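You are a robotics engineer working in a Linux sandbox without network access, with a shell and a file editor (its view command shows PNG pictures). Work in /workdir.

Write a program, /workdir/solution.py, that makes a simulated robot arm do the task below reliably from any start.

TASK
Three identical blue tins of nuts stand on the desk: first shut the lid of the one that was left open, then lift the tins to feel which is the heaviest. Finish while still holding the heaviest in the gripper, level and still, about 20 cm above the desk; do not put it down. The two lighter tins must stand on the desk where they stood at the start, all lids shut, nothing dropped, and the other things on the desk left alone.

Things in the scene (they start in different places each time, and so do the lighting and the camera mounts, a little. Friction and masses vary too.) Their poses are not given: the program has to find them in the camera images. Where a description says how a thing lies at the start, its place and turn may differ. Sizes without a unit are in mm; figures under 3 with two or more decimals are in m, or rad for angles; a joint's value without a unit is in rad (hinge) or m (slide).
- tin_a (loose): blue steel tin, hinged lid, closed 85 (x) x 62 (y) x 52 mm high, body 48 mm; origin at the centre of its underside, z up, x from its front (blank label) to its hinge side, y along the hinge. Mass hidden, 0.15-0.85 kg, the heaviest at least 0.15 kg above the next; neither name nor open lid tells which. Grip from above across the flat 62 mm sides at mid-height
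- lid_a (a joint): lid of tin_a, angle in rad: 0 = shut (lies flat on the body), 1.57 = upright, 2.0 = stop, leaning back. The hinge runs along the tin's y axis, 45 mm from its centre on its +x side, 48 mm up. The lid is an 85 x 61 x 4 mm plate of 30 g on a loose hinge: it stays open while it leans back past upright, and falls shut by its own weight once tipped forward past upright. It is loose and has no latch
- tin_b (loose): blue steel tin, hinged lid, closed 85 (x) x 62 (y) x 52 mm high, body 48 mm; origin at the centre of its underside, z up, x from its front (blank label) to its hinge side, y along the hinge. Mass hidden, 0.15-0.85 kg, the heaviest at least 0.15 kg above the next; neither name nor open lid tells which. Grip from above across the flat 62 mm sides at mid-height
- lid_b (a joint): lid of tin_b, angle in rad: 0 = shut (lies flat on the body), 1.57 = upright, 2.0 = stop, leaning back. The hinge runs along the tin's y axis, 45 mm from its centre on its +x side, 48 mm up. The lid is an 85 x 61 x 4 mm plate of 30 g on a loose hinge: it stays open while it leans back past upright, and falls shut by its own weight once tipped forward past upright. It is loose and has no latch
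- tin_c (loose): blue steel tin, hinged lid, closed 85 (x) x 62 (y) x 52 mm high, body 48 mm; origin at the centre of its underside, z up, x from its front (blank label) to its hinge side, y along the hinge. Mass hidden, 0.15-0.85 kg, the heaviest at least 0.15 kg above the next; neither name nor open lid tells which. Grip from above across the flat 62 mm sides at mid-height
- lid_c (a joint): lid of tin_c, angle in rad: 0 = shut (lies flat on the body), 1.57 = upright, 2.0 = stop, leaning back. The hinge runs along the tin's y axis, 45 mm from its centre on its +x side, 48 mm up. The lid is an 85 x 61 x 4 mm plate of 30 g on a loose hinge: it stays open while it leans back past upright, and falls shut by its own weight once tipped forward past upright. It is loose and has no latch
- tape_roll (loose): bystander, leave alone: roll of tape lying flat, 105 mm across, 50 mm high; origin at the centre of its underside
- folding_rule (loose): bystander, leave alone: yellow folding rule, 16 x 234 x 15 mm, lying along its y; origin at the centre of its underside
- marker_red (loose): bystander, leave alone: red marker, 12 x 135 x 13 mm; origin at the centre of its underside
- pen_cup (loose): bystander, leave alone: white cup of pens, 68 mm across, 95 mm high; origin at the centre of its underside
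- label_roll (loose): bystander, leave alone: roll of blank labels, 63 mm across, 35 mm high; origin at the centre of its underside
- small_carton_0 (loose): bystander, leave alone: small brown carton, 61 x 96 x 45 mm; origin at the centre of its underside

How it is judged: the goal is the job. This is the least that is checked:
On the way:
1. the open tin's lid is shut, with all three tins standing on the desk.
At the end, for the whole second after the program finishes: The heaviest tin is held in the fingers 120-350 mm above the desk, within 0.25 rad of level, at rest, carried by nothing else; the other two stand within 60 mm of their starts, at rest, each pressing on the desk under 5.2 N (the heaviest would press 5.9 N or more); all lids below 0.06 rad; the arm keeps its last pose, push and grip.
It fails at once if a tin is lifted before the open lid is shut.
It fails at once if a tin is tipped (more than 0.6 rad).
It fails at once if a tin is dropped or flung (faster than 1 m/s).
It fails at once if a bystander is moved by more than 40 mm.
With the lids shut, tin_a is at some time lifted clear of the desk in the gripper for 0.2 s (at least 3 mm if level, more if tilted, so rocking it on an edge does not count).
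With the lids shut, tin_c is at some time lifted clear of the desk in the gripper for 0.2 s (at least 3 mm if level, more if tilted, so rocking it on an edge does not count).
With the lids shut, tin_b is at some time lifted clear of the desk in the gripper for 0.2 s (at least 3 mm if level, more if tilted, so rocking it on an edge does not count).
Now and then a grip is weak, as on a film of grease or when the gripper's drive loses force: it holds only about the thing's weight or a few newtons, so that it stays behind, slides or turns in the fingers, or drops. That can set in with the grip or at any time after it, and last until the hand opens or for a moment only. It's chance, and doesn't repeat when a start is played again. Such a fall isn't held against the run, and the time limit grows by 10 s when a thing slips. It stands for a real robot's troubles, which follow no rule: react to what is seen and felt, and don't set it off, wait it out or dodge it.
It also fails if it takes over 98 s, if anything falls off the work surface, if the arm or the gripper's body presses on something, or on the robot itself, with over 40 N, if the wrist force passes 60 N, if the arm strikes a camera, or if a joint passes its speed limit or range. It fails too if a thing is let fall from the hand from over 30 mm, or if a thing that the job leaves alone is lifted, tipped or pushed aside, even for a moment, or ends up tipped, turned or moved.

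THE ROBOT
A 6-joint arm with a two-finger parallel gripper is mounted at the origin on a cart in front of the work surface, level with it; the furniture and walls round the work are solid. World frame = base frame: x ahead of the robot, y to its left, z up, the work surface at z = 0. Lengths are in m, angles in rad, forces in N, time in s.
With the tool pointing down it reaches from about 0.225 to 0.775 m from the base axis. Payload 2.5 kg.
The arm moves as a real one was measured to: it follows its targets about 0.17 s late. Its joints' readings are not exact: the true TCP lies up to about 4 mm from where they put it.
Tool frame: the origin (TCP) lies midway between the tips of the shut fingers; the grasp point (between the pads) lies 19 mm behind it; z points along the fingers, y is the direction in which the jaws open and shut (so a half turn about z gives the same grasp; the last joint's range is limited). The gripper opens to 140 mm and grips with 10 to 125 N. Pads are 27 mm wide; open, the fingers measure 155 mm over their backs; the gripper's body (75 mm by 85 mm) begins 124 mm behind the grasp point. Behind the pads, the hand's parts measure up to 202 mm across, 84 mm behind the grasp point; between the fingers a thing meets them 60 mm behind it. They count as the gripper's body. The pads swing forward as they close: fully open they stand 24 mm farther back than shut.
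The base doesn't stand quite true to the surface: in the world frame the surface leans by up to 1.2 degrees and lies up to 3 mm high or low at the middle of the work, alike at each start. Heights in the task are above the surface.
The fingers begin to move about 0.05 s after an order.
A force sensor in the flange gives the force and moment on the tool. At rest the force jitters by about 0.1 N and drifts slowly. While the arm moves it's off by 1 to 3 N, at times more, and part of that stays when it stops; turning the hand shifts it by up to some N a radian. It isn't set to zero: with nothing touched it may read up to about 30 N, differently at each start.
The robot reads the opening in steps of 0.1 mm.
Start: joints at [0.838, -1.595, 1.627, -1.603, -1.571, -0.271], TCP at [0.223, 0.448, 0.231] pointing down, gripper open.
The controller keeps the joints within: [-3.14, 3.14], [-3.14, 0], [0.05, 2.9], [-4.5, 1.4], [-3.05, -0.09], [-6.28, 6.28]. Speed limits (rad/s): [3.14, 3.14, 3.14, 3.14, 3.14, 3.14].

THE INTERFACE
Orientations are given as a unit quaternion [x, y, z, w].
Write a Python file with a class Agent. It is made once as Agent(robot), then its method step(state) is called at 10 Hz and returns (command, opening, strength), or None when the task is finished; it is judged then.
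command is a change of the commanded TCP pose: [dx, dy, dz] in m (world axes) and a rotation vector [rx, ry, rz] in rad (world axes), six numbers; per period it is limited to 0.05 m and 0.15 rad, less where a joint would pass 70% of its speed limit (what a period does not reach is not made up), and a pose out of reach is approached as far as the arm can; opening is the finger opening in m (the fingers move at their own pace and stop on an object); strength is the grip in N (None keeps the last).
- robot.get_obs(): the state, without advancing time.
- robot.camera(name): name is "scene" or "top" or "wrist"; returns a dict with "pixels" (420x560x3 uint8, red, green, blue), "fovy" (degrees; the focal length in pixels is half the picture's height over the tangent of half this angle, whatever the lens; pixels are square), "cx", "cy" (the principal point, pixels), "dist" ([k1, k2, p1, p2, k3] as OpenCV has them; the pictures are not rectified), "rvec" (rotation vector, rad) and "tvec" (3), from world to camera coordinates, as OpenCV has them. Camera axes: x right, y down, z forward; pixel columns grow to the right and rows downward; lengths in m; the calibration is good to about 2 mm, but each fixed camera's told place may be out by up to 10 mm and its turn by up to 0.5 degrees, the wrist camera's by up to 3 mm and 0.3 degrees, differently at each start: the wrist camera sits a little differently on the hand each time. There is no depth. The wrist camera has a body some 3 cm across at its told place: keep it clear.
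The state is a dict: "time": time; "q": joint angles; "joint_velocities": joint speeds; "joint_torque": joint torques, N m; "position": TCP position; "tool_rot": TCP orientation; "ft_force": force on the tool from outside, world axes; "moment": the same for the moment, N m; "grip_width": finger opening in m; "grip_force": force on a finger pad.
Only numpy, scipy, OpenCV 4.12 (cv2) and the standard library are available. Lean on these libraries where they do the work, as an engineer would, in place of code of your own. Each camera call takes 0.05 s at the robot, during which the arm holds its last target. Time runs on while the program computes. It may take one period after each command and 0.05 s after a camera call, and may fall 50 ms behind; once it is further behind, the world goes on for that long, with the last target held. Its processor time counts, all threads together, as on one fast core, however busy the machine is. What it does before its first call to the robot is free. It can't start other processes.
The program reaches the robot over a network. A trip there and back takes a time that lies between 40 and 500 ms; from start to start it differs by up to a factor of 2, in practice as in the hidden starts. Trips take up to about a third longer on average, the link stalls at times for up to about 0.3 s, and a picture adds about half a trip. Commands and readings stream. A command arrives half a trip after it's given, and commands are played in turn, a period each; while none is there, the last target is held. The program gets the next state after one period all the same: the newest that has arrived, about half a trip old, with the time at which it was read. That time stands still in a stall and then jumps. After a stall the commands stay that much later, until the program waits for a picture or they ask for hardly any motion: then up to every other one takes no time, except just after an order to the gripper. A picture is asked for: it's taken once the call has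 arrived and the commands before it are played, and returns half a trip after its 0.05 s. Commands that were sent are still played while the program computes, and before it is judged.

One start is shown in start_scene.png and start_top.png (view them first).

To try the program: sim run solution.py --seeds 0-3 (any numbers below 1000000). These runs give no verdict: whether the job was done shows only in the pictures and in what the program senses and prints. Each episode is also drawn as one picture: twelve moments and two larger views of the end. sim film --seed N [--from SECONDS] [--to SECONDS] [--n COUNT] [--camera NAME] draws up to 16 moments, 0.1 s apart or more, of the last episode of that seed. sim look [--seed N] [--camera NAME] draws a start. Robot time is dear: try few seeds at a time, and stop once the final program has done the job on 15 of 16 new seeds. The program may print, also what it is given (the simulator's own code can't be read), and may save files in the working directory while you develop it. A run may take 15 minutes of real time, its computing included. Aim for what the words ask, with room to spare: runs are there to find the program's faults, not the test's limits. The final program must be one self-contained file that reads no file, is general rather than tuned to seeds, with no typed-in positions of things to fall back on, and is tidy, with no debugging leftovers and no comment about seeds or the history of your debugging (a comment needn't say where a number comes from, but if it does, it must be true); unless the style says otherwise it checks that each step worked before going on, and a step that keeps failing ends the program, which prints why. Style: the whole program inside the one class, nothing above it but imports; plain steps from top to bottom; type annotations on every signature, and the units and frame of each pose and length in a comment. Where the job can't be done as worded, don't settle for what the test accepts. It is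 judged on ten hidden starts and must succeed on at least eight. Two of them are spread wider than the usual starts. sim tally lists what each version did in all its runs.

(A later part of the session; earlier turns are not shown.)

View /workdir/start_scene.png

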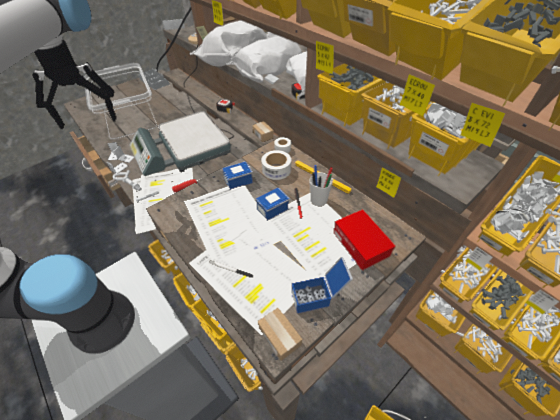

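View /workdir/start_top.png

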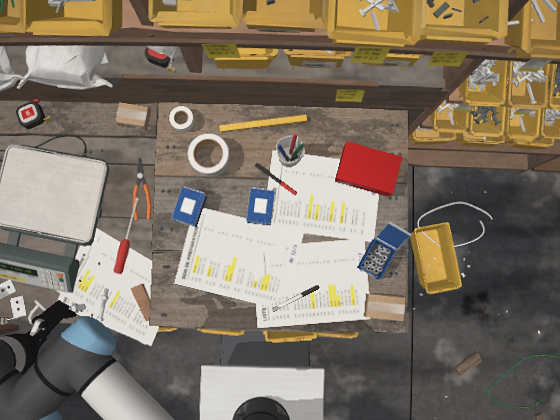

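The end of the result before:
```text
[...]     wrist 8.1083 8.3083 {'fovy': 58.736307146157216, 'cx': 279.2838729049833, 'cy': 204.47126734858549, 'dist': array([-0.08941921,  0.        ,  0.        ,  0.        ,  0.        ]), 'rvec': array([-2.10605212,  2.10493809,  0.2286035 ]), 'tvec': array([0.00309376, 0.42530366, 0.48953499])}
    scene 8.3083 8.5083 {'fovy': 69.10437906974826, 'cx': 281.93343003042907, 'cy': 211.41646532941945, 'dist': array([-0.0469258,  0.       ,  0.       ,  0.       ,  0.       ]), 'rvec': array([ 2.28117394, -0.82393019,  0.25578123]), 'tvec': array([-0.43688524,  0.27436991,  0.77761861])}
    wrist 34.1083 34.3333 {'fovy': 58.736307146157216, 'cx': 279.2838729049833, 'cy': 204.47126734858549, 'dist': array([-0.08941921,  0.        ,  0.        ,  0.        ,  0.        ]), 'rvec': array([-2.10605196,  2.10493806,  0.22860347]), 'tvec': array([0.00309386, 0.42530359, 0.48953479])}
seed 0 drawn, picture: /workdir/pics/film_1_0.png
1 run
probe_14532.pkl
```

```bash
cd /workdir; python3 -c "import matplotlib" ; cat > v.py <<'E'
import pickle,glob,cv2,numpy as np
from scipy.spatial.transform import Rotation as R
log,ims=pickle.load(open(glob.glob('d/probe*')[0],'rb'))
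t=[i[1]['pixels'][...,::-1] for i in ims]
cv2.imwrite('m.png',np.vstack([np.hstack(t[3:6]),np.hstack(t[6:9])]))
np.set_printoptions(precision=4,suppress=True,linewidth=200)
for n,c,o in ims:
    Rc=cv2.Rodrigues(c['rvec'])[0]; C=-Rc.T@c['tvec']
    Rt=R.from_quat(o['tool_rot']).as_matrix()
    print(n,C, Rt.T@(C-o['position']) if n=='wrist' else '',(Rt.T@Rc.T)[:,2] if n=='wrist' else '')
for s in log: print('%.2f'%s['time'],s['position'],np.round(s['ft_force'],2),np.round(s['moment'],3),np.round(s['joint_torque'][1:4],2),round(s['grip_width'],4))
E
python3 v.py | head -260
```

View /workdir/m.png

```text
top [ 0.423  -0.0266  1.4316]  
scene [ 0.1705 -0.5404  0.7415]  
wrist [0.2508 0.5131 0.4572] [ 0.0711 -0.0041 -0.226 ] [-0.2163  0.0018  0.9763]
wrist [0.5211 0.1541 0.476 ] [ 0.0711 -0.0041 -0.226 ] [-0.2163  0.0018  0.9763]
top [ 0.423  -0.0266  1.4316]  
wrist [ 0.5211 -0.0959  0.476 ] [ 0.0711 -0.0041 -0.226 ] [-0.2163  0.0018  0.9763]
wrist [0.5211 0.0041 0.386 ] [ 0.0711 -0.0041 -0.226 ] [-0.2163  0.0018  0.9763]
scene [ 0.1705 -0.5404  0.7415]  
wrist [0.5211 0.0041 0.386 ] [ 0.0711 -0.0041 -0.226 ] [-0.2163  0.0018  0.9763]
0.00 [0.2228 0.4476 0.2312] [ 3.24  5.63 -9.39] [ 0.132 -0.177 -0.06 ] [-22.55 -23.7   -2.69] 0.14
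0.67 [0.2228 0.4476 0.2312] [ 3.03  5.83 -9.21] [ 0.131 -0.176 -0.058] [-22.66 -23.75  -2.6 ] 0.14
0.77 [0.2229 0.4475 0.2312] [ 2.72  5.76 -9.25] [ 0.161 -0.156 -0.06 ] [-23.   -23.41  -2.63] 0.14
0.86 [0.2239 0.4462 0.2313] [ 3.19  5.33 -9.1 ] [ 0.194 -0.137 -0.038] [-23.68 -23.08  -2.64] 0.14
0.97 [0.2273 0.4417 0.2315] [  2.09   6.03 -10.19] [ 0.21  -0.109 -0.074] [-23.57 -23.05  -2.65] 0.14
1.06 [0.2322 0.4353 0.2319] [ 2.44  6.87 -9.73] [ 0.187 -0.123 -0.045] [-22.72 -23.22  -2.67] 0.14
1.18 [0.2408 0.4242 0.2327] [ 2.95  5.91 -9.64] [ 0.231 -0.111 -0.055] [-22.24 -23.2   -2.62] 0.14
1.27 [0.2505 0.4118 0.2335] [ 2.85  6.75 -9.62] [ 0.211 -0.121 -0.054] [-21.1  -23.58  -2.64] 0.14
1.36 [0.2624 0.3965 0.2345] [  3.13   7.9  -10.52] [ 0.179 -0.132 -0.063] [-19.77 -23.88  -2.63] 0.14
1.47 [0.2786 0.3756 0.2358] [ 3.92  6.1  -9.76] [ 0.166 -0.146 -0.066] [-18.3  -24.2   -2.68] 0.14
1.55 [0.2924 0.3577 0.237 ] [ 4.19  6.48 -9.62] [ 0.156 -0.169 -0.049] [-17.27 -24.38  -2.65] 0.14
1.67 [0.3131 0.331  0.2387] [ 5.2   5.24 -9.54] [ 0.126 -0.165 -0.061] [-16.01 -24.28  -2.66] 0.14
1.77 [0.333  0.305  0.2403] [ 4.92  6.18 -9.82] [ 0.074 -0.223 -0.059] [-15.35 -24.63  -2.72] 0.14
1.88 [0.3515 0.2809 0.2418] [ 6.03  4.5  -9.72] [ 0.049 -0.226 -0.055] [-15.22 -24.62  -2.66] 0.14
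1.97 [0.368  0.2591 0.2432] [ 7.17  3.48 -9.85] [ 0.043 -0.238 -0.045] [-15.33 -24.5   -2.65] 0.14
2.08 [0.3866 0.2346 0.2447] [ 6.27  3.44 -9.82] [ 0.008 -0.227 -0.05 ] [-16.17 -24.34  -2.64] 0.14
2.17 [0.4011 0.2154 0.2459] [  6.12   3.33 -10.07] [-0.006 -0.26  -0.076] [-16.88 -23.96  -2.64] 0.14
2.25 [0.413  0.1996 0.2469] [ 6.98  2.82 -8.71] [-0.041 -0.252 -0.048] [-17.73 -23.77  -2.58] 0.14
2.38 [0.4281 0.1795 0.2482] [ 5.98  2.06 -9.65] [-0.071 -0.25  -0.066] [-19.   -23.34  -2.59] 0.14
2.48 [0.4374 0.167  0.2489] [  6.88   2.12 -10.08] [-0.081 -0.283 -0.054] [-19.87 -23.12  -2.57] 0.14
2.58 [0.444  0.1581 0.2494] [ 7.36  1.55 -9.14] [-0.081 -0.289 -0.065] [-20.54 -22.91  -2.61] 0.14
2.66 [0.4473 0.1537 0.2497] [ 7.39  2.01 -9.57] [-0.066 -0.269 -0.073] [-20.61 -23.17  -2.59] 0.14
2.77 [0.4493 0.151  0.2499] [  7.1    2.04 -10.38] [-0.035 -0.229 -0.046] [-19.79 -23.5   -2.6 ] 0.14
2.88 [0.4498 0.1503 0.25  ] [  6.93   1.95 -10.04] [-0.034 -0.199 -0.055] [-19.38 -23.61  -2.63] 0.14
2.97 [0.4499 0.1501 0.25  ] [ 6.96  2.4  -9.2 ] [-0.005 -0.232 -0.052] [-19.26 -23.71  -2.64] 0.14
3.08 [0.45 0.15 0.25] [ 7.28  2.22 -9.9 ] [-0.009 -0.243 -0.072] [-19.31 -23.76  -2.73] 0.14
3.17 [0.45 0.15 0.25] [  6.87   2.43 -10.18] [-0.004 -0.241 -0.063] [-19.24 -23.75  -2.66] 0.14
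3.27 [0.45 0.15 0.25] [ 7.46  2.47 -9.74] [-0.003 -0.229 -0.063] [-19.17 -23.75  -2.72] 0.14
3.38 [0.45 0.15 0.25] [ 7.12  2.13 -9.81] [-0.007 -0.226 -0.062] [-19.19 -23.73  -2.66] 0.14
3.48 [0.45 0.15 0.25] [ 7.47  2.21 -9.64] [-0.006 -0.224 -0.067] [-19.2  -23.74  -2.66] 0.14
3.99 [0.45 0.15 0.25] [ 7.43  2.63 -9.82] [-0.007 -0.234 -0.051] [-19.21 -23.78  -2.71] 0.14
4.09 [0.45   0.1496 0.25  ] [ 7.2   2.91 -9.81] [ 0.038 -0.226 -0.058] [-19.57 -23.4   -2.69] 0.14
4.19 [0.45   0.1467 0.25  ] [ 7.13  2.81 -9.76] [ 0.098 -0.238 -0.064] [-19.92 -23.1   -2.67] 0.14
4.29 [0.4501 0.1386 0.25  ] [ 6.9   3.39 -9.89] [ 0.121 -0.229 -0.064] [-19.59 -23.12  -2.65] 0.14
4.39 [0.4502 0.1246 0.25  ] [ 6.54  3.71 -9.83] [ 0.112 -0.223 -0.06 ] [-18.74 -23.24  -2.61] 0.14
4.49 [0.4504 0.1049 0.25  ] [ 7.41  3.58 -9.94] [ 0.067 -0.246 -0.063] [-17.66 -23.69  -2.65] 0.14
4.58 [0.4505 0.0841 0.25  ] [ 7.5   2.7  -9.73] [ 0.061 -0.227 -0.053] [-16.59 -24.06  -2.65] 0.14
4.67 [0.4507 0.0637 0.2501] [  7.1    2.07 -10.61] [ 0.096 -0.211 -0.044] [-15.81 -24.25  -2.65] 0.14
4.78 [0.4509 0.0312 0.2501] [  6.37   2.   -10.03] [ 0.025 -0.212 -0.062] [-15.21 -24.53  -2.67] 0.14
4.89 [ 0.451  -0.0001  0.25  ] [ 7.51  2.34 -9.51] [-0.003 -0.22  -0.059] [-15.34 -24.46  -2.7 ] 0.14
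4.99 [ 0.4509 -0.0277  0.25  ] [ 8.31  1.86 -9.28] [-0.057 -0.232 -0.057] [-15.94 -24.25  -2.66] 0.14
5.09 [ 0.4507 -0.0523  0.25  ] [  6.63   1.94 -10.75] [-0.086 -0.222 -0.064] [-17.23 -24.    -2.62] 0.14
5.17 [ 0.4505 -0.0694  0.25  ] [ 6.36  0.04 -9.81] [-0.131 -0.213 -0.067] [-17.81 -23.6   -2.59] 0.14
5.28 [ 0.4503 -0.086   0.25  ] [  7.71   1.   -10.15] [-0.151 -0.243 -0.072] [-18.67 -23.32  -2.53] 0.14
5.39 [ 0.4501 -0.0951  0.25  ] [ 7.06  2.14 -9.71] [-0.087 -0.224 -0.066] [-18.88 -23.39  -2.63] 0.14
5.48 [ 0.45   -0.0983  0.25  ] [ 7.19  1.82 -9.63] [-0.056 -0.226 -0.048] [-18.16 -23.58  -2.68] 0.14
5.59 [ 0.45   -0.0995  0.25  ] [ 6.6   2.21 -9.83] [-0.009 -0.22  -0.065] [-17.73 -23.67  -2.63] 0.14
5.69 [ 0.45   -0.0999  0.25  ] [ 7.03  2.03 -9.77] [-0.013 -0.237 -0.055] [-17.63 -23.72  -2.67] 0.14
5.78 [ 0.45 -0.1   0.25] [ 7.31  2.15 -9.33] [-0.008 -0.238 -0.038] [-17.62 -23.75  -2.69] 0.14
5.88 [ 0.45 -0.1   0.25] [ 7.26  2.14 -9.75] [-0.014 -0.241 -0.065] [-17.54 -23.89  -2.6 ] 0.14
5.99 [ 0.45 -0.1   0.25] [  7.3    2.66 -10.2 ] [-0.013 -0.225 -0.067] [-17.53 -23.71  -2.67] 0.14
6.09 [ 0.45 -0.1   0.25] [ 7.44  1.99 -9.79] [-0.018 -0.221 -0.062] [-17.55 -23.75  -2.62] 0.14
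6.18 [ 0.45 -0.1   0.25] [ 7.15  2.19 -9.78] [-0.01  -0.237 -0.076] [-17.53 -23.69  -2.65] 0.14
6.51 [ 0.45 -0.1   0.25] [ 7.06  2.05 -9.8 ] [-0.003 -0.232 -0.051] [-17.56 -23.76  -2.66] 0.14
6.61 [ 0.4501 -0.0993  0.2494] [ 7.29  1.89 -9.98] [-0.079 -0.236 -0.062] [-17.79 -21.58  -2.77] 0.126
6.70 [ 0.4502 -0.096   0.2463] [ 8.27  1.17 -8.55] [-0.141 -0.254 -0.052] [-17.85 -18.63  -2.72] 0.1031
6.78 [ 0.4503 -0.0885  0.2396] [ 6.33  0.11 -8.58] [-0.195 -0.199 -0.062] [-17.37 -18.64  -2.77] 0.0823
6.89 [ 0.4504 -0.073   0.2256] [ 7.16  0.86 -7.46] [-0.066 -0.206 -0.055] [-16.62 -22.83  -2.82] 0.0551
7.00 [ 0.4507 -0.0547  0.2091] [ 7.03  1.64 -9.04] [-0.075 -0.226 -0.063] [-15.69 -22.77  -2.76] 0.0281
7.09 [ 0.4508 -0.037   0.1931] [ 6.34  2.83 -9.01] [ 0.039 -0.234 -0.056] [-16.1  -25.81  -2.68] 0.0052
7.21 [ 0.4505 -0.0171  0.1753] [  6.84   2.94 -10.3 ] [ 0.118 -0.235 -0.065] [-17.42 -28.28  -2.56] 0.0
7.31 [ 0.4501 -0.0066  0.1659] [  7.56   2.22 -10.4 ] [ 0.099 -0.217 -0.065] [-17.81 -27.52  -2.58] 0.0
7.40 [ 0.45   -0.0023  0.1621] [ 7.29  1.88 -9.21] [ 0.023 -0.232 -0.053] [-17.33 -25.2   -2.54] 0.0
7.51 [ 0.45   -0.0006  0.1606] [ 7.47  2.14 -9.82] [-0.006 -0.264 -0.071] [-17.06 -23.97  -2.68] 0.0
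7.61 [ 0.45   -0.0002  0.1602] [ 7.84  1.96 -9.54] [-0.014 -0.261 -0.059] [-16.92 -23.57  -2.68] 0.0
7.69 [ 0.45   -0.0001  0.1601] [ 8.36  2.27 -9.52] [-0.012 -0.252 -0.06 ] [-16.83 -23.48  -2.73] 0.0
7.81 [ 0.45 -0.    0.16] [ 8.04  1.82 -9.81] [-0.036 -0.256 -0.064] [-16.92 -23.35  -2.73] 0.0
7.89 [ 0.45 -0.    0.16] [ 8.14  1.9  -9.59] [-0.021 -0.252 -0.068] [-16.89 -23.38  -2.69] 0.0
8.01 [ 0.45 -0.    0.16] [ 7.94  1.97 -9.34] [-0.004 -0.259 -0.08 ] [-16.85 -23.38  -2.7 ] 0.0
8.11 [ 0.45 -0.    0.16] [ 8.28  1.93 -9.8 ] [-0.021 -0.244 -0.06 ] [-16.86 -23.38  -2.66] 0.0
8.59 [ 0.45 -0.    0.16] [ 8.    2.09 -9.52] [-0.005 -0.272 -0.061] [-16.84 -23.35  -2.64] 0.0
8.70 [ 0.45 -0.    0.16] [ 8.2   2.12 -9.63] [-0.019 -0.262 -0.073] [-16.9  -23.39  -2.67] 0.0
8.81 [0.45   0.     0.1601] [ 8.01  1.87 -9.46] [-0.002 -0.267 -0.069] [-17.02 -23.58  -2.64] 0.0223
8.89 [0.45   0.     0.1604] [ 7.66  2.06 -9.45] [-0.011 -0.273 -0.076] [-17.   -23.71  -2.66] 0.0432
9.01 [0.45   0.     0.1614] [ 7.29  1.74 -9.34] [-0.031 -0.236 -0.07 ] [-16.99 -23.7   -2.69] 0.0724
9.11 [0.45   0.     0.1627] [ 6.74  1.35 -9.96] [-0.04  -0.222 -0.051] [-16.94 -23.69  -2.62] 0.0899
9.21 [0.45   0.     0.1644] [ 6.75  1.27 -9.97] [-0.023 -0.227 -0.049] [-16.9  -23.61  -2.67] 0.09
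9.30 [0.45   0.     0.1662] [ 7.3   1.66 -9.69] [-0.024 -0.21  -0.071] [-16.78 -23.54  -2.66] 0.09
9.39 [ 0.45   -0.      0.1681] [ 6.93  2.36 -9.99] [-0.03  -0.227 -0.064] [-16.78 -23.42  -2.63] 0.09
9.45 [ 0.45   -0.      0.1693] [  7.06   1.96 -10.1 ] [-0.026 -0.227 -0.052] [-16.76 -23.38  -2.7 ] 0.09
9.60 [ 0.45  -0.     0.172] [ 7.37  1.47 -9.59] [-0.025 -0.222 -0.058] [-16.64 -23.27  -2.68] 0.09
9.71 [ 0.45   -0.      0.1735] [  7.05   1.41 -10.32] [-0.057 -0.218 -0.06 ] [-16.58 -23.24  -2.71] 0.09
9.81 [ 0.45   -0.      0.1744] [ 7.06  1.04 -9.79] [-0.046 -0.225 -0.054] [-16.57 -23.17  -2.64] 0.09
9.91 [ 0.45   -0.      0.1748] [ 7.06  1.19 -9.69] [-0.03  -0.241 -0.064] [-16.64 -23.33  -2.66] 0.09
10.01 [ 0.45   -0.      0.1749] [ 7.14  1.13 -9.55] [-0.052 -0.234 -0.057] [-16.73 -23.45  -2.66] 0.09
10.08 [ 0.45  -0.     0.175] [ 7.23  1.57 -9.72] [-0.04  -0.218 -0.061] [-16.75 -23.49  -2.68] 0.09
10.19 [ 0.45  -0.     0.175] [ 7.54  1.61 -9.35] [-0.044 -0.224 -0.07 ] [-16.7  -23.48  -2.65] 0.09
10.30 [ 0.45  -0.     0.175] [ 7.18  1.1  -9.42] [-0.054 -0.231 -0.059] [-16.66 -23.5   -2.7 ] 0.09
10.41 [ 0.45  -0.     0.175] [ 6.94  1.25 -9.61] [-0.044 -0.225 -0.055] [-16.72 -23.54  -2.67] 0.09
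10.50 [ 0.45  -0.     0.175] [ 7.25  1.47 -9.39] [-0.043 -0.229 -0.067] [-16.72 -23.5   -2.64] 0.09
10.59 [ 0.45  -0.     0.175] [ 7.48  1.42 -9.41] [-0.04  -0.242 -0.069] [-16.7  -23.51  -2.68] 0.09
10.71 [ 0.45  -0.     0.175] [ 7.07  1.25 -9.88] [-0.041 -0.219 -0.058] [-16.7  -23.49  -2.67] 0.09
10.79 [ 0.45  -0.     0.175] [ 7.08  1.21 -9.74] [-0.053 -0.241 -0.064] [-16.7  -23.53  -2.68] 0.09
10.89 [ 0.45  -0.     0.175] [ 7.1   1.15 -9.11] [-0.041 -0.236 -0.067] [-16.64 -23.49  -2.66] 0.09
11.01 [ 0.45  -0.     0.175] [ 7.2   1.33 -9.61] [-0.039 -0.219 -0.068] [-16.69 -23.49  -2.64] 0.09
11.11 [ 0.45  -0.     0.175] [ 6.85  1.45 -9.58] [-0.035 -0.228 -0.07 ] [-16.7  -23.57  -2.73] 0.09
11.21 [ 0.45  -0.     0.175] [ 7.21  1.36 -9.69] [-0.041 -0.225 -0.052] [-16.7  -23.58  -2.66] 0.09
11.30 [ 0.45  -0.     0.175] [ 7.27  1.28 -9.45] [-0.035 -0.237 -0.059] [-16.69 -23.52  -2.73] 0.09
11.40 [ 0.45   -0.      0.1749] [ 6.94  1.18 -9.07] [-0.027 -0.228 -0.065] [-16.62 -23.35  -2.7 ] 0.09
11.51 [ 0.45   -0.      0.1745] [ 7.22  1.49 -9.91] [-0.035 -0.235 -0.062] [-16.65 -23.2   -2.71] 0.09
11.61 [ 0.45   -0.      0.1736] [ 6.83  1.62 -9.31] [-0.009 -0.226 -0.053] [-16.64 -23.19  -2.71] 0.09
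11.69 [ 0.45   -0.      0.1726] [ 6.91  1.56 -8.85] [-0.014 -0.231 -0.07 ] [-16.66 -23.26  -2.61] 0.09
11.78 [ 0.45   -0.      0.1711] [ 8.09  1.6  -9.29] [-0.023 -0.246 -0.067] [-16.59 -23.3   -2.73] 0.09
11.89 [ 0.45  -0.     0.169] [ 8.36  1.32 -9.77] [-0.018 -0.248 -0.067] [-16.69 -23.42  -2.69] 0.09
12.01 [ 0.45   -0.      0.1666] [  7.56   1.25 -10.04] [-0.033 -0.23  -0.058] [-16.84 -23.53  -2.71] 0.09
12.09 [ 0.45   -0.      0.1649] [ 7.9   2.08 -9.14] [-0.009 -0.236 -0.051] [-16.88 -23.48  -2.61] 0.09
12.21 [0.45   0.     0.1629] [ 6.96  1.84 -9.13] [-0.021 -0.227 -0.081] [-16.94 -23.64  -2.73] 0.09
12.30 [0.45   0.     0.1616] [ 6.62  2.59 -9.58] [ 0.001 -0.21  -0.052] [-16.96 -23.67  -2.66] 0.09
12.40 [0.45   0.     0.1607] [ 6.43  2.45 -8.94] [ 0.004 -0.209 -0.047] [-16.99 -23.7   -2.66] 0.09
12.49 [0.45   0.     0.1602] [ 7.16  2.53 -8.69] [-0.009 -0.236 -0.069] [-16.93 -23.65  -2.67] 0.09
12.60 [0.45   0.     0.1601] [ 7.68  2.26 -8.94] [ 0.003 -0.233 -0.063] [-16.86 -23.44  -2.69] 0.09
12.71 [0.45 0.   0.16] [ 7.35  2.46 -9.01] [-0.01  -0.235 -0.047] [-16.9  -23.39  -2.68] 0.09
12.81 [ 0.45 -0.    0.16] [ 7.66  3.04 -9.03] [-0.001 -0.233 -0.068] [-16.88 -23.4   -2.66] 0.09
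12.91 [0.45 0.   0.16] [ 7.16  2.21 -9.11] [-0.009 -0.218 -0.049] [-16.91 -23.37  -2.63] 0.09
13.01 [ 0.45 -0.    0.16] [ 7.54  2.21 -8.95] [-0.003 -0.224 -0.065] [-16.87 -23.38  -2.63] 0.09
13.07 [ 0.45 -0.    0.16] [ 7.36  2.36 -9.52] [-0.01  -0.229 -0.059] [-16.91 -23.34  -2.7 ] 0.09
13.21 [ 0.45 -0.    0.16] [ 7.32  2.37 -9.04] [ 0.002 -0.236 -0.049] [-16.87 -23.41  -2.71] 0.09
13.29 [ 0.45 -0.    0.16] [ 7.03  2.58 -8.91] [-0.006 -0.238 -0.07 ] [-16.81 -23.39  -2.64] 0.09
13.40 [ 0.45 -0.    0.16] [ 7.1   2.39 -9.01] [-0.002 -0.23  -0.071] [-16.9  -23.38  -2.71] 0.09
13.50 [ 0.45 -0.    0.16] [ 7.36  2.32 -9.11] [ 0.004 -0.233 -0.066] [-16.89 -23.42  -2.62] 0.09
13.61 [ 0.45 -0.    0.16] [ 7.39  2.57 -8.87] [-0.001 -0.242 -0.063] [-16.94 -23.41  -2.68] 0.09
13.71 [ 0.45 -0.    0.16] [ 7.32  2.25 -8.83] [-0.003 -0.232 -0.047] [-16.87 -23.39  -2.68] 0.09
13.81 [ 0.45 -0.    0.16] [ 6.82  2.45 -9.04] [ 0.005 -0.231 -0.064] [-16.89 -23.35  -2.7 ] 0.09
13.91 [ 0.45 -0.    0.16] [ 7.24  2.38 -8.72] [-0.002 -0.228 -0.059] [-16.95 -23.42  -2.58] 0.09
14.01 [0.45   0.     0.1601] [ 6.98  2.54 -8.98] [ 0.009 -0.222 -0.042] [-16.96 -23.67  -2.61] 0.09
14.11 [0.45   0.     0.1605] [ 7.04  2.55 -8.96] [ 0.009 -0.233 -0.055] [-17.07 -23.63  -2.63] 0.09
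14.21 [0.45   0.     0.1614] [ 7.2   2.22 -9.04] [-0.007 -0.221 -0.053] [-17.04 -23.68  -2.66] 0.09
14.29 [0.45   0.     0.1624] [ 7.09  2.59 -9.71] [-0.015 -0.215 -0.061] [-17.01 -23.7   -2.7 ] 0.09
14.39 [0.45   0.     0.1641] [ 7.05  1.84 -9.84] [-0.024 -0.213 -0.067] [-16.98 -23.6   -2.66] 0.09
14.50 [0.45   0.     0.1662] [ 7.18  2.28 -9.56] [-0.014 -0.229 -0.055] [-16.82 -23.55  -2.64] 0.09
14.60 [ 0.45   -0.      0.1682] [ 7.18  2.09 -9.99] [-0.056 -0.239 -0.064] [-16.77 -23.45  -2.68] 0.09
14.70 [ 0.45   -0.      0.1702] [  7.32   1.86 -10.28] [-0.021 -0.225 -0.064] [-16.7  -23.31  -2.64] 0.09
14.81 [ 0.45   -0.      0.1721] [ 7.65  2.23 -9.76] [-0.014 -0.243 -0.061] [-16.61 -23.28  -2.59] 0.09
14.91 [ 0.45   -0.      0.1735] [  7.08   1.72 -10.29] [-0.029 -0.223 -0.071] [-16.6  -23.22  -2.72] 0.09
14.99 [ 0.45   -0.      0.1743] [  7.52   2.05 -10.02] [-0.01  -0.232 -0.048] [-16.61 -23.22  -2.7 ] 0.09
15.08 [ 0.45   -0.      0.1747] [ 6.84  2.3  -9.86] [-0.039 -0.22  -0.056] [-16.65 -23.29  -2.67] 0.09
15.19 [ 0.45   -0.      0.1749] [ 7.12  2.19 -9.9 ] [-0.016 -0.228 -0.048] [-16.74 -23.45  -2.7 ] 0.09
15.30 [ 0.45  -0.     0.175] [  7.18   1.7  -10.01] [-0.038 -0.225 -0.069] [-16.74 -23.5   -2.7 ] 0.09
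15.41 [ 0.45  -0.     0.175] [ 7.12  1.55 -9.65] [-0.035 -0.214 -0.053] [-16.75 -23.47  -2.7 ] 0.09
15.48 [ 0.45  -0.     0.175] [ 6.66  1.91 -9.83] [-0.023 -0.235 -0.043] [-16.71 -23.46  -2.7 ] 0.09
15.60 [ 0.45  -0.     0.175] [ 6.84  1.17 -9.63] [-0.04  -0.234 -0.073] [-16.78 -23.5   -2.62] 0.09
15.70 [ 0.45  -0.     0.175] [ 6.77  1.68 -9.77] [-0.046 -0.244 -0.051] [-16.74 -23.48  -2.66] 0.09
15.81 [ 0.45  -0.     0.175] [ 6.94  1.21 -9.88] [-0.028 -0.226 -0.054] [-16.71 -23.5   -2.68] 0.09
15.90 [ 0.45  -0.     0.175] [  7.14   1.61 -10.02] [-0.02  -0.226 -0.068] [-16.7  -23.55  -2.68] 0.09
15.99 [ 0.45  -0.     0.175] [ 6.81  1.63 -9.79] [-0.034 -0.222 -0.058] [-16.75 -23.53  -2.65] 0.09
16.11 [ 0.45  -0.     0.175] [  6.89   1.56 -10.32] [-0.032 -0.241 -0.052] [-16.78 -23.54  -2.65] 0.09
16.18 [ 0.45  -0.     0.175] [ 6.89  1.72 -9.75] [-0.029 -0.226 -0.073] [-16.7  -23.6   -2.67] 0.09
16.30 [ 0.45  -0.     0.175] [  7.24   1.52 -10.2 ] [-0.021 -0.228 -0.048] [-16.67 -23.56  -2.7 ] 0.09
16.39 [ 0.45  -0.     0.175] [ 7.01  1.78 -9.75] [-0.025 -0.218 -0.064] [-16.62 -23.54  -2.73] 0.09
16.49 [ 0.45  -0.     0.175] [ 7.02  1.52 -9.9 ] [-0.028 -0.228 -0.059] [-16.68 -23.53  -2.66] 0.09
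16.60 [ 0.45   -0.      0.1749] [ 7.01  1.67 -9.55] [-0.039 -0.201 -0.071] [-16.65 -23.37  -2.71] 0.09
16.71 [ 0.45   -0.      0.1745] [ 7.1   2.24 -9.68] [-0.015 -0.213 -0.053] [-16.63 -23.19  -2.66] 0.09
16.80 [ 0.45   -0.      0.1737] [ 7.27  1.98 -9.74] [-0.043 -0.217 -0.062] [-16.54 -23.29  -2.65] 0.09
16.90 [ 0.45   -0.      0.1724] [ 7.89  1.93 -9.37] [-0.026 -0.243 -0.057] [-16.67 -23.3   -2.71] 0.09
17.00 [ 0.45   -0.      0.1708] [ 7.31  1.31 -9.24] [-0.041 -0.221 -0.06 ] [-16.65 -23.28  -2.68] 0.09
17.11 [ 0.45   -0.      0.1686] [ 7.21  2.22 -8.18] [-0.008 -0.229 -0.054] [-16.74 -23.43  -2.64] 0.09
17.19 [ 0.45   -0.      0.1669] [ 7.28  1.99 -9.17] [-0.001 -0.239 -0.051] [-16.75 -23.44  -2.7 ] 0.09
17.31 [ 0.45   -0.      0.1646] [ 6.6   1.78 -9.51] [-0.015 -0.225 -0.051] [-16.9  -23.57  -2.67] 0.09
17.41 [0.45   0.     0.1629] [ 7.58  1.36 -9.78] [-0.049 -0.243 -0.062] [-16.91 -23.63  -2.7 ] 0.09
17.50 [0.45   0.     0.1616] [ 6.7   0.85 -9.64] [-0.06  -0.209 -0.047] [-16.97 -23.71  -2.7 ] 0.09
17.59 [0.45   0.     0.1607] [  6.84   1.66 -10.22] [-0.046 -0.212 -0.054] [-17.02 -23.65  -2.65] 0.09
17.70 [0.45   0.     0.1602] [  6.65   1.47 -10.13] [-0.053 -0.214 -0.069] [-16.92 -23.54  -2.62] 0.09
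17.81 [0.45   0.     0.1601] [  6.49   1.82 -10.2 ] [-0.026 -0.204 -0.059] [-16.88 -23.5   -2.68] 0.09
17.91 [0.45 0.   0.16] [  6.32   1.68 -10.13] [-0.029 -0.21  -0.061] [-16.85 -23.36  -2.53] 0.09
18.01 [ 0.45 -0.    0.16] [ 6.55  1.51 -9.66] [-0.021 -0.213 -0.05 ] [-16.89 -23.44  -2.67] 0.09
18.11 [ 0.45 -0.    0.16] [  6.64   1.77 -10.02] [-0.039 -0.203 -0.06 ] [-16.9  -23.36  -2.72] 0.09
18.20 [ 0.45 -0.    0.16] [  6.59   1.83 -10.06] [-0.026 -0.202 -0.068] [-16.9  -23.39  -2.64] 0.09
18.31 [ 0.45 -0.    0.16] [ 6.44  1.35 -9.5 ] [-0.036 -0.209 -0.045] [-16.91 -23.38  -2.69] 0.09
18.38 [ 0.45 -0.    0.16] [ 6.34  1.92 -9.85] [-0.029 -0.201 -0.047] [-16.83 -23.37  -2.7 ] 0.09
18.49 [ 0.45 -0.    0.16] [ 6.65  1.69 -9.86] [-0.034 -0.201 -0.049] [-16.9  -23.37  -2.72] 0.09
18.60 [ 0.45 -0.    0.16] [ 6.25  1.64 -9.55] [-0.033 -0.198 -0.07 ] [-16.85 -23.37  -2.66] 0.09
18.70 [ 0.45 -0.    0.16] [  6.87   1.57 -10.04] [-0.034 -0.214 -0.06 ] [-16.91 -23.31  -2.64] 0.09
18.79 [ 0.45 -0.    0.16] [  6.76   1.41 -10.03] [-0.028 -0.218 -0.038] [-16.88 -23.36  -2.7 ] 0.09
18.90 [ 0.45 -0.    0.16] [  6.56   1.58 -10.19] [-0.025 -0.207 -0.064] [-16.91 -23.4   -2.72] 0.09
19.01 [ 0.45 -0.    0.16] [  6.46   1.72 -10.27] [-0.029 -0.207 -0.058] [-16.85 -23.41  -2.67] 0.09
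19.10 [0.45 0.   0.16] [ 6.9   1.66 -9.99] [-0.043 -0.206 -0.061] [-17.01 -23.65  -2.63] 0.09
19.18 [0.4499 0.     0.1604] [ 6.12  1.55 -9.86] [-0.024 -0.213 -0.044] [-17.35 -24.16  -2.63] 0.09
19.30 [0.4499 0.     0.1629] [  6.12   1.97 -10.48] [-0.018 -0.213 -0.055] [-17.44 -24.68  -2.59] 0.09
19.38 [0.45   0.     0.1664] [  6.57   2.02 -10.65] [-0.032 -0.223 -0.056] [-17.06 -24.05  -2.66] 0.09
19.50 [ 0.4501 -0.      0.1713] [ 7.3   2.28 -9.72] [-0.019 -0.228 -0.045] [-16.2  -22.37  -2.75] 0.09
19.59 [ 0.4501 -0.      0.1736] [ 7.69  2.79 -9.74] [ 0.005 -0.249 -0.067] [-16.19 -22.37  -2.72] 0.09
19.71 [ 0.45   -0.      0.1747] [ 7.31  2.54 -9.07] [-0.005 -0.251 -0.046] [-16.58 -23.15  -2.71] 0.09
19.80 [ 0.45   -0.      0.1749] [ 7.59  2.96 -9.35] [-0.006 -0.238 -0.071] [-16.63 -23.38  -2.68] 0.09
19.91 [ 0.45  -0.     0.175] [ 7.49  2.38 -9.62] [-0.003 -0.254 -0.072] [-16.73 -23.47  -2.7 ] 0.09
19.99 [ 0.45  -0.     0.175] [ 7.81  2.54 -9.52] [ 0.002 -0.215 -0.063] [-16.75 -23.54  -2.64] 0.09
20.09 [ 0.45  -0.     0.175] [ 7.48  2.49 -9.43] [-0.01  -0.252 -0.061] [-16.71 -23.51  -2.67] 0.09
20.20 [ 0.45  -0.     0.175] [ 7.76  2.22 -9.34] [ 0.001 -0.256 -0.063] [-16.7  -23.52  -2.7 ] 0.09
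20.31 [ 0.45  -0.     0.175] [ 7.24  2.83 -9.45] [ 0.009 -0.249 -0.06 ] [-16.78 -23.5   -2.65] 0.09
20.40 [ 0.45  -0.     0.175] [ 7.19  2.38 -9.56] [ 0.003 -0.235 -0.065] [-16.7  -23.51  -2.68] 0.09
20.50 [ 0.45  -0.     0.175] [ 7.85  2.46 -9.54] [-0.013 -0.227 -0.058] [-16.72 -23.58  -2.72] 0.09
20.61 [ 0.45  -0.     0.175] [ 7.49  2.47 -9.34] [-0.006 -0.229 -0.056] [-16.69 -23.55  -2.66] 0.09
20.68 [ 0.45  -0.     0.175] [ 7.54  2.42 -9.6 ] [-0.    -0.228 -0.08 ] [-16.73 -23.55  -2.68] 0.09
20.79 [ 0.45  -0.     0.175] [ 7.63  2.19 -9.69] [ 0.014 -0.252 -0.069] [-16.71 -23.55  -2.64] 0.09
20.89 [ 0.45  -0.     0.175] [ 7.44  2.16 -9.46] [ 0.012 -0.239 -0.067] [-16.74 -23.47  -2.69] 0.09
21.00 [ 0.45  -0.     0.175] [ 7.26  2.35 -9.34] [ 0.014 -0.225 -0.06 ] [-16.68 -23.27  -2.67] 0.09
21.11 [ 0.45   -0.      0.1743] [ 7.61  2.09 -8.79] [-0.005 -0.23  -0.049] [-16.17 -22.24  -2.73] 0.09
21.19 [ 0.4501 -0.      0.1724] [ 7.64  2.09 -8.37] [ 0.007 -0.236 -0.064] [-16.02 -22.2   -2.71] 0.09
21.31 [ 0.4501 -0.      0.1675] [ 6.2   2.54 -9.78] [ 0.017 -0.213 -0.054] [-16.78 -23.55  -2.64] 0.09
21.41 [0.45   0.     0.1634] [ 7.17  3.03 -8.75] [-0.004 -0.259 -0.076] [-17.49 -24.62  -2.61] 0.09
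21.48 [0.45   0.     0.1617] [ 7.    2.49 -9.52] [-0.005 -0.22  -0.057] [-17.53 -24.72  -2.64] 0.09
21.60 [0.45   0.     0.1604] [ 7.77  2.09 -9.55] [-0.022 -0.233 -0.066] [-17.05 -23.76  -2.71] 0.09
21.68 [0.45   0.     0.1601] [  7.52   2.45 -10.21] [-0.006 -0.249 -0.061] [-16.94 -23.53  -2.69] 0.09
21.80 [0.45 0.   0.16] [ 7.6   2.37 -9.8 ] [-0.009 -0.242 -0.068] [-16.86 -23.44  -2.66] 0.09
21.89 [ 0.45 -0.    0.16] [  7.19   2.57 -10.19] [-0.016 -0.229 -0.075] [-16.89 -23.4   -2.71] 0.09
22.01 [0.45 0.   0.16] [ 7.46  2.5  -9.61] [-0.006 -0.234 -0.04 ] [-16.93 -23.41  -2.65] 0.09
22.09 [ 0.45 -0.    0.16] [ 7.43  2.56 -9.59] [-0.01  -0.242 -0.068] [-16.93 -23.4   -2.65] 0.09
22.15 [ 0.45 -0.    0.16] [ 7.    2.68 -9.86] [ 0.002 -0.248 -0.064] [-16.89 -23.35  -2.75] 0.09
22.15 [ 0.45 -0.    0.16] [ 7.    2.68 -9.86] [ 0.002 -0.248 -0.064] [-16.89 -23.35  -2.75] 0.09
22.41 [ 0.45 -0.    0.16] [ 7.76  2.54 -9.77] [-0.007 -0.236 -0.062] [-16.87 -23.29  -2.63] 0.09
22.50 [ 0.45 -0.    0.16] [ 7.6   2.57 -9.88] [-0.003 -0.226 -0.053] [-16.9  -23.46  -2.64] 0.09
22.59 [ 0.45 -0.    0.16] [ 7.63  2.5  -9.38] [ 0.006 -0.238 -0.061] [-16.87 -23.43  -2.68] 0.09
22.69 [ 0.45 -0.    0.16] [ 7.35  2.49 -9.76] [ 0.015 -0.231 -0.07 ] [-16.88 -23.38  -2.6 ] 0.09
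22.80 [ 0.45 -0.    0.16] [ 7.47  2.62 -9.81] [-0.014 -0.228 -0.062] [-16.91 -23.37  -2.7 ] 0.09
22.91 [0.4499 0.     0.1602] [ 7.18  2.76 -9.8 ] [-0.011 -0.23  -0.068] [-17.36 -24.22  -2.65] 0.09
22.99 [0.4499 0.     0.1614] [  7.09   2.09 -10.06] [-0.026 -0.25  -0.046] [-17.71 -25.08  -2.58] 0.09
23.10 [0.45   0.     0.1652] [ 6.98  2.17 -9.87] [-0.038 -0.241 -0.058] [-17.15 -24.15  -2.65] 0.09
23.21 [ 0.45   -0.      0.1701] [ 6.62  2.81 -9.63] [-0.011 -0.211 -0.071] [-16.27 -22.54  -2.74] 0.09
23.31 [ 0.4501 -0.      0.1732] [ 6.96  2.68 -9.85] [-0.015 -0.227 -0.053] [-16.07 -22.22  -2.74] 0.09
23.41 [ 0.45   -0.      0.1744] [ 6.93  2.19 -9.92] [-0.016 -0.218 -0.063] [-16.43 -22.99  -2.67] 0.09
23.49 [ 0.45   -0.      0.1748] [ 7.52  2.71 -9.84] [-0.01  -0.215 -0.058] [-16.61 -23.35  -2.72] 0.09
23.60 [ 0.45   -0.      0.1749] [ 7.3   2.36 -9.96] [-0.028 -0.223 -0.074] [-16.72 -23.49  -2.74] 0.09
23.70 [ 0.45  -0.     0.175] [ 7.25  1.88 -9.6 ] [-0.012 -0.223 -0.062] [-16.75 -23.52  -2.7 ] 0.09
23.81 [ 0.45  -0.     0.175] [ 6.91  2.04 -9.91] [-0.017 -0.233 -0.065] [-16.65 -23.56  -2.68] 0.09
23.90 [ 0.45  -0.     0.175] [ 7.22  2.18 -9.94] [-0.015 -0.229 -0.069] [-16.72 -23.55  -2.71] 0.09
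23.98 [ 0.45  -0.     0.175] [  6.96   1.78 -10.08] [-0.025 -0.216 -0.046] [-16.69 -23.52  -2.65] 0.09
24.06 [ 0.45  -0.     0.175] [  7.12   1.83 -10.15] [-0.02  -0.243 -0.068] [-16.72 -23.56  -2.7 ] 0.09
24.06 [ 0.45  -0.     0.175] [  7.12   1.83 -10.15] [-0.02  -0.243 -0.068] [-16.72 -23.56  -2.7 ] 0.09
24.30 [ 0.45  -0.     0.175] [  7.32   1.75 -10.07] [-0.018 -0.224 -0.058] [-16.76 -23.53  -2.68] 0.09
24.40 [ 0.45  -0.     0.175] [  7.15   1.82 -10.28] [-0.016 -0.23  -0.05 ] [-16.64 -23.5   -2.73] 0.09
24.50 [ 0.45  -0.     0.175] [  7.14   1.72 -10.18] [-0.027 -0.224 -0.069] [-16.71 -23.56  -2.66] 0.09
24.61 [ 0.45  -0.     0.175] [ 7.45  2.16 -9.92] [-0.037 -0.225 -0.065] [-16.65 -23.52  -2.62] 0.09
24.71 [ 0.45  -0.     0.175] [  7.21   1.76 -10.17] [-0.022 -0.225 -0.063] [-16.74 -23.56  -2.65] 0.09
24.80 [ 0.45  -0.     0.175] [ 7.33  2.55 -9.97] [-0.025 -0.229 -0.055] [-16.56 -23.13  -2.65] 0.09
24.91 [ 0.45   -0.      0.1742] [ 6.56  2.11 -9.47] [-0.024 -0.215 -0.048] [-16.1  -22.08  -2.75] 0.09
25.01 [ 0.45   -0.      0.1714] [ 6.85  1.36 -9.22] [-0.025 -0.241 -0.057] [-16.26 -22.65  -2.68] 0.09
25.11 [ 0.4501 -0.      0.1671] [  7.35   2.13 -10.15] [-0.015 -0.247 -0.053] [-16.91 -23.88  -2.69] 0.09
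25.21 [0.45   0.     0.1631] [ 7.1   2.12 -9.24] [-0.019 -0.207 -0.05 ] [-17.54 -24.67  -2.63] 0.09
25.28 [0.4499 0.     0.1614] [ 7.01  1.4  -9.12] [-0.013 -0.216 -0.06 ] [-17.43 -24.55  -2.64] 0.09
25.41 [0.45   0.     0.1603] [ 7.29  2.51 -9.3 ] [-0.006 -0.239 -0.049] [-17.05 -23.66  -2.59] 0.09
25.50 [0.45   0.     0.1601] [ 7.22  2.38 -9.14] [-0.004 -0.228 -0.058] [-16.94 -23.51  -2.67] 0.09
25.61 [ 0.45 -0.    0.16] [ 7.45  1.99 -8.98] [ 0.002 -0.222 -0.062] [-16.95 -23.39  -2.67] 0.09
25.69 [ 0.45 -0.    0.16] [ 7.24  2.13 -8.62] [-0.014 -0.225 -0.058] [-16.84 -23.43  -2.65] 0.09
25.78 [0.45 0.   0.16] [ 7.56  2.31 -8.8 ] [-0.022 -0.229 -0.065] [-16.89 -23.42  -2.67] 0.09
25.78 [0.45 0.   0.16] [ 7.56  2.31 -8.8 ] [-0.022 -0.229 -0.065] [-16.89 -23.42  -2.67] 0.09
26.01 [ 0.45 -0.    0.16] [ 7.31  1.82 -9.  ] [-0.011 -0.246 -0.057] [-16.82 -23.35  -2.72] 0.09
26.11 [ 0.45 -0.    0.16] [ 7.45  1.87 -8.54] [-0.018 -0.244 -0.065] [-16.86 -23.4   -2.69] 0.09
26.21 [ 0.45 -0.    0.16] [ 7.28  1.9  -8.86] [-0.011 -0.232 -0.057] [-16.84 -23.38  -2.67] 0.09
26.31 [ 0.45 -0.    0.16] [ 7.35  1.73 -9.11] [-0.002 -0.23  -0.057] [-16.89 -23.34  -2.72] 0.09
26.41 [ 0.45 -0.    0.16] [ 7.2  2.  -9.1] [-0.003 -0.224 -0.061] [-16.84 -23.35  -2.63] 0.09
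26.51 [ 0.45 -0.    0.16] [ 7.32  1.92 -8.87] [-0.017 -0.234 -0.07 ] [-16.87 -23.45  -2.67] 0.09
26.60 [ 0.45 -0.    0.16] [ 7.07  1.78 -8.99] [-0.004 -0.232 -0.072] [-16.87 -23.38  -2.68] 0.09
Traceback (most recent call last):
  File "<string>", line 1, in <module>
    import matplotlib
ModuleNotFoundError: No module named 'matplotlib'
Exception ignored on flushing sys.stdout:
BrokenPipeError: [Errno 32] Broken pipe
```

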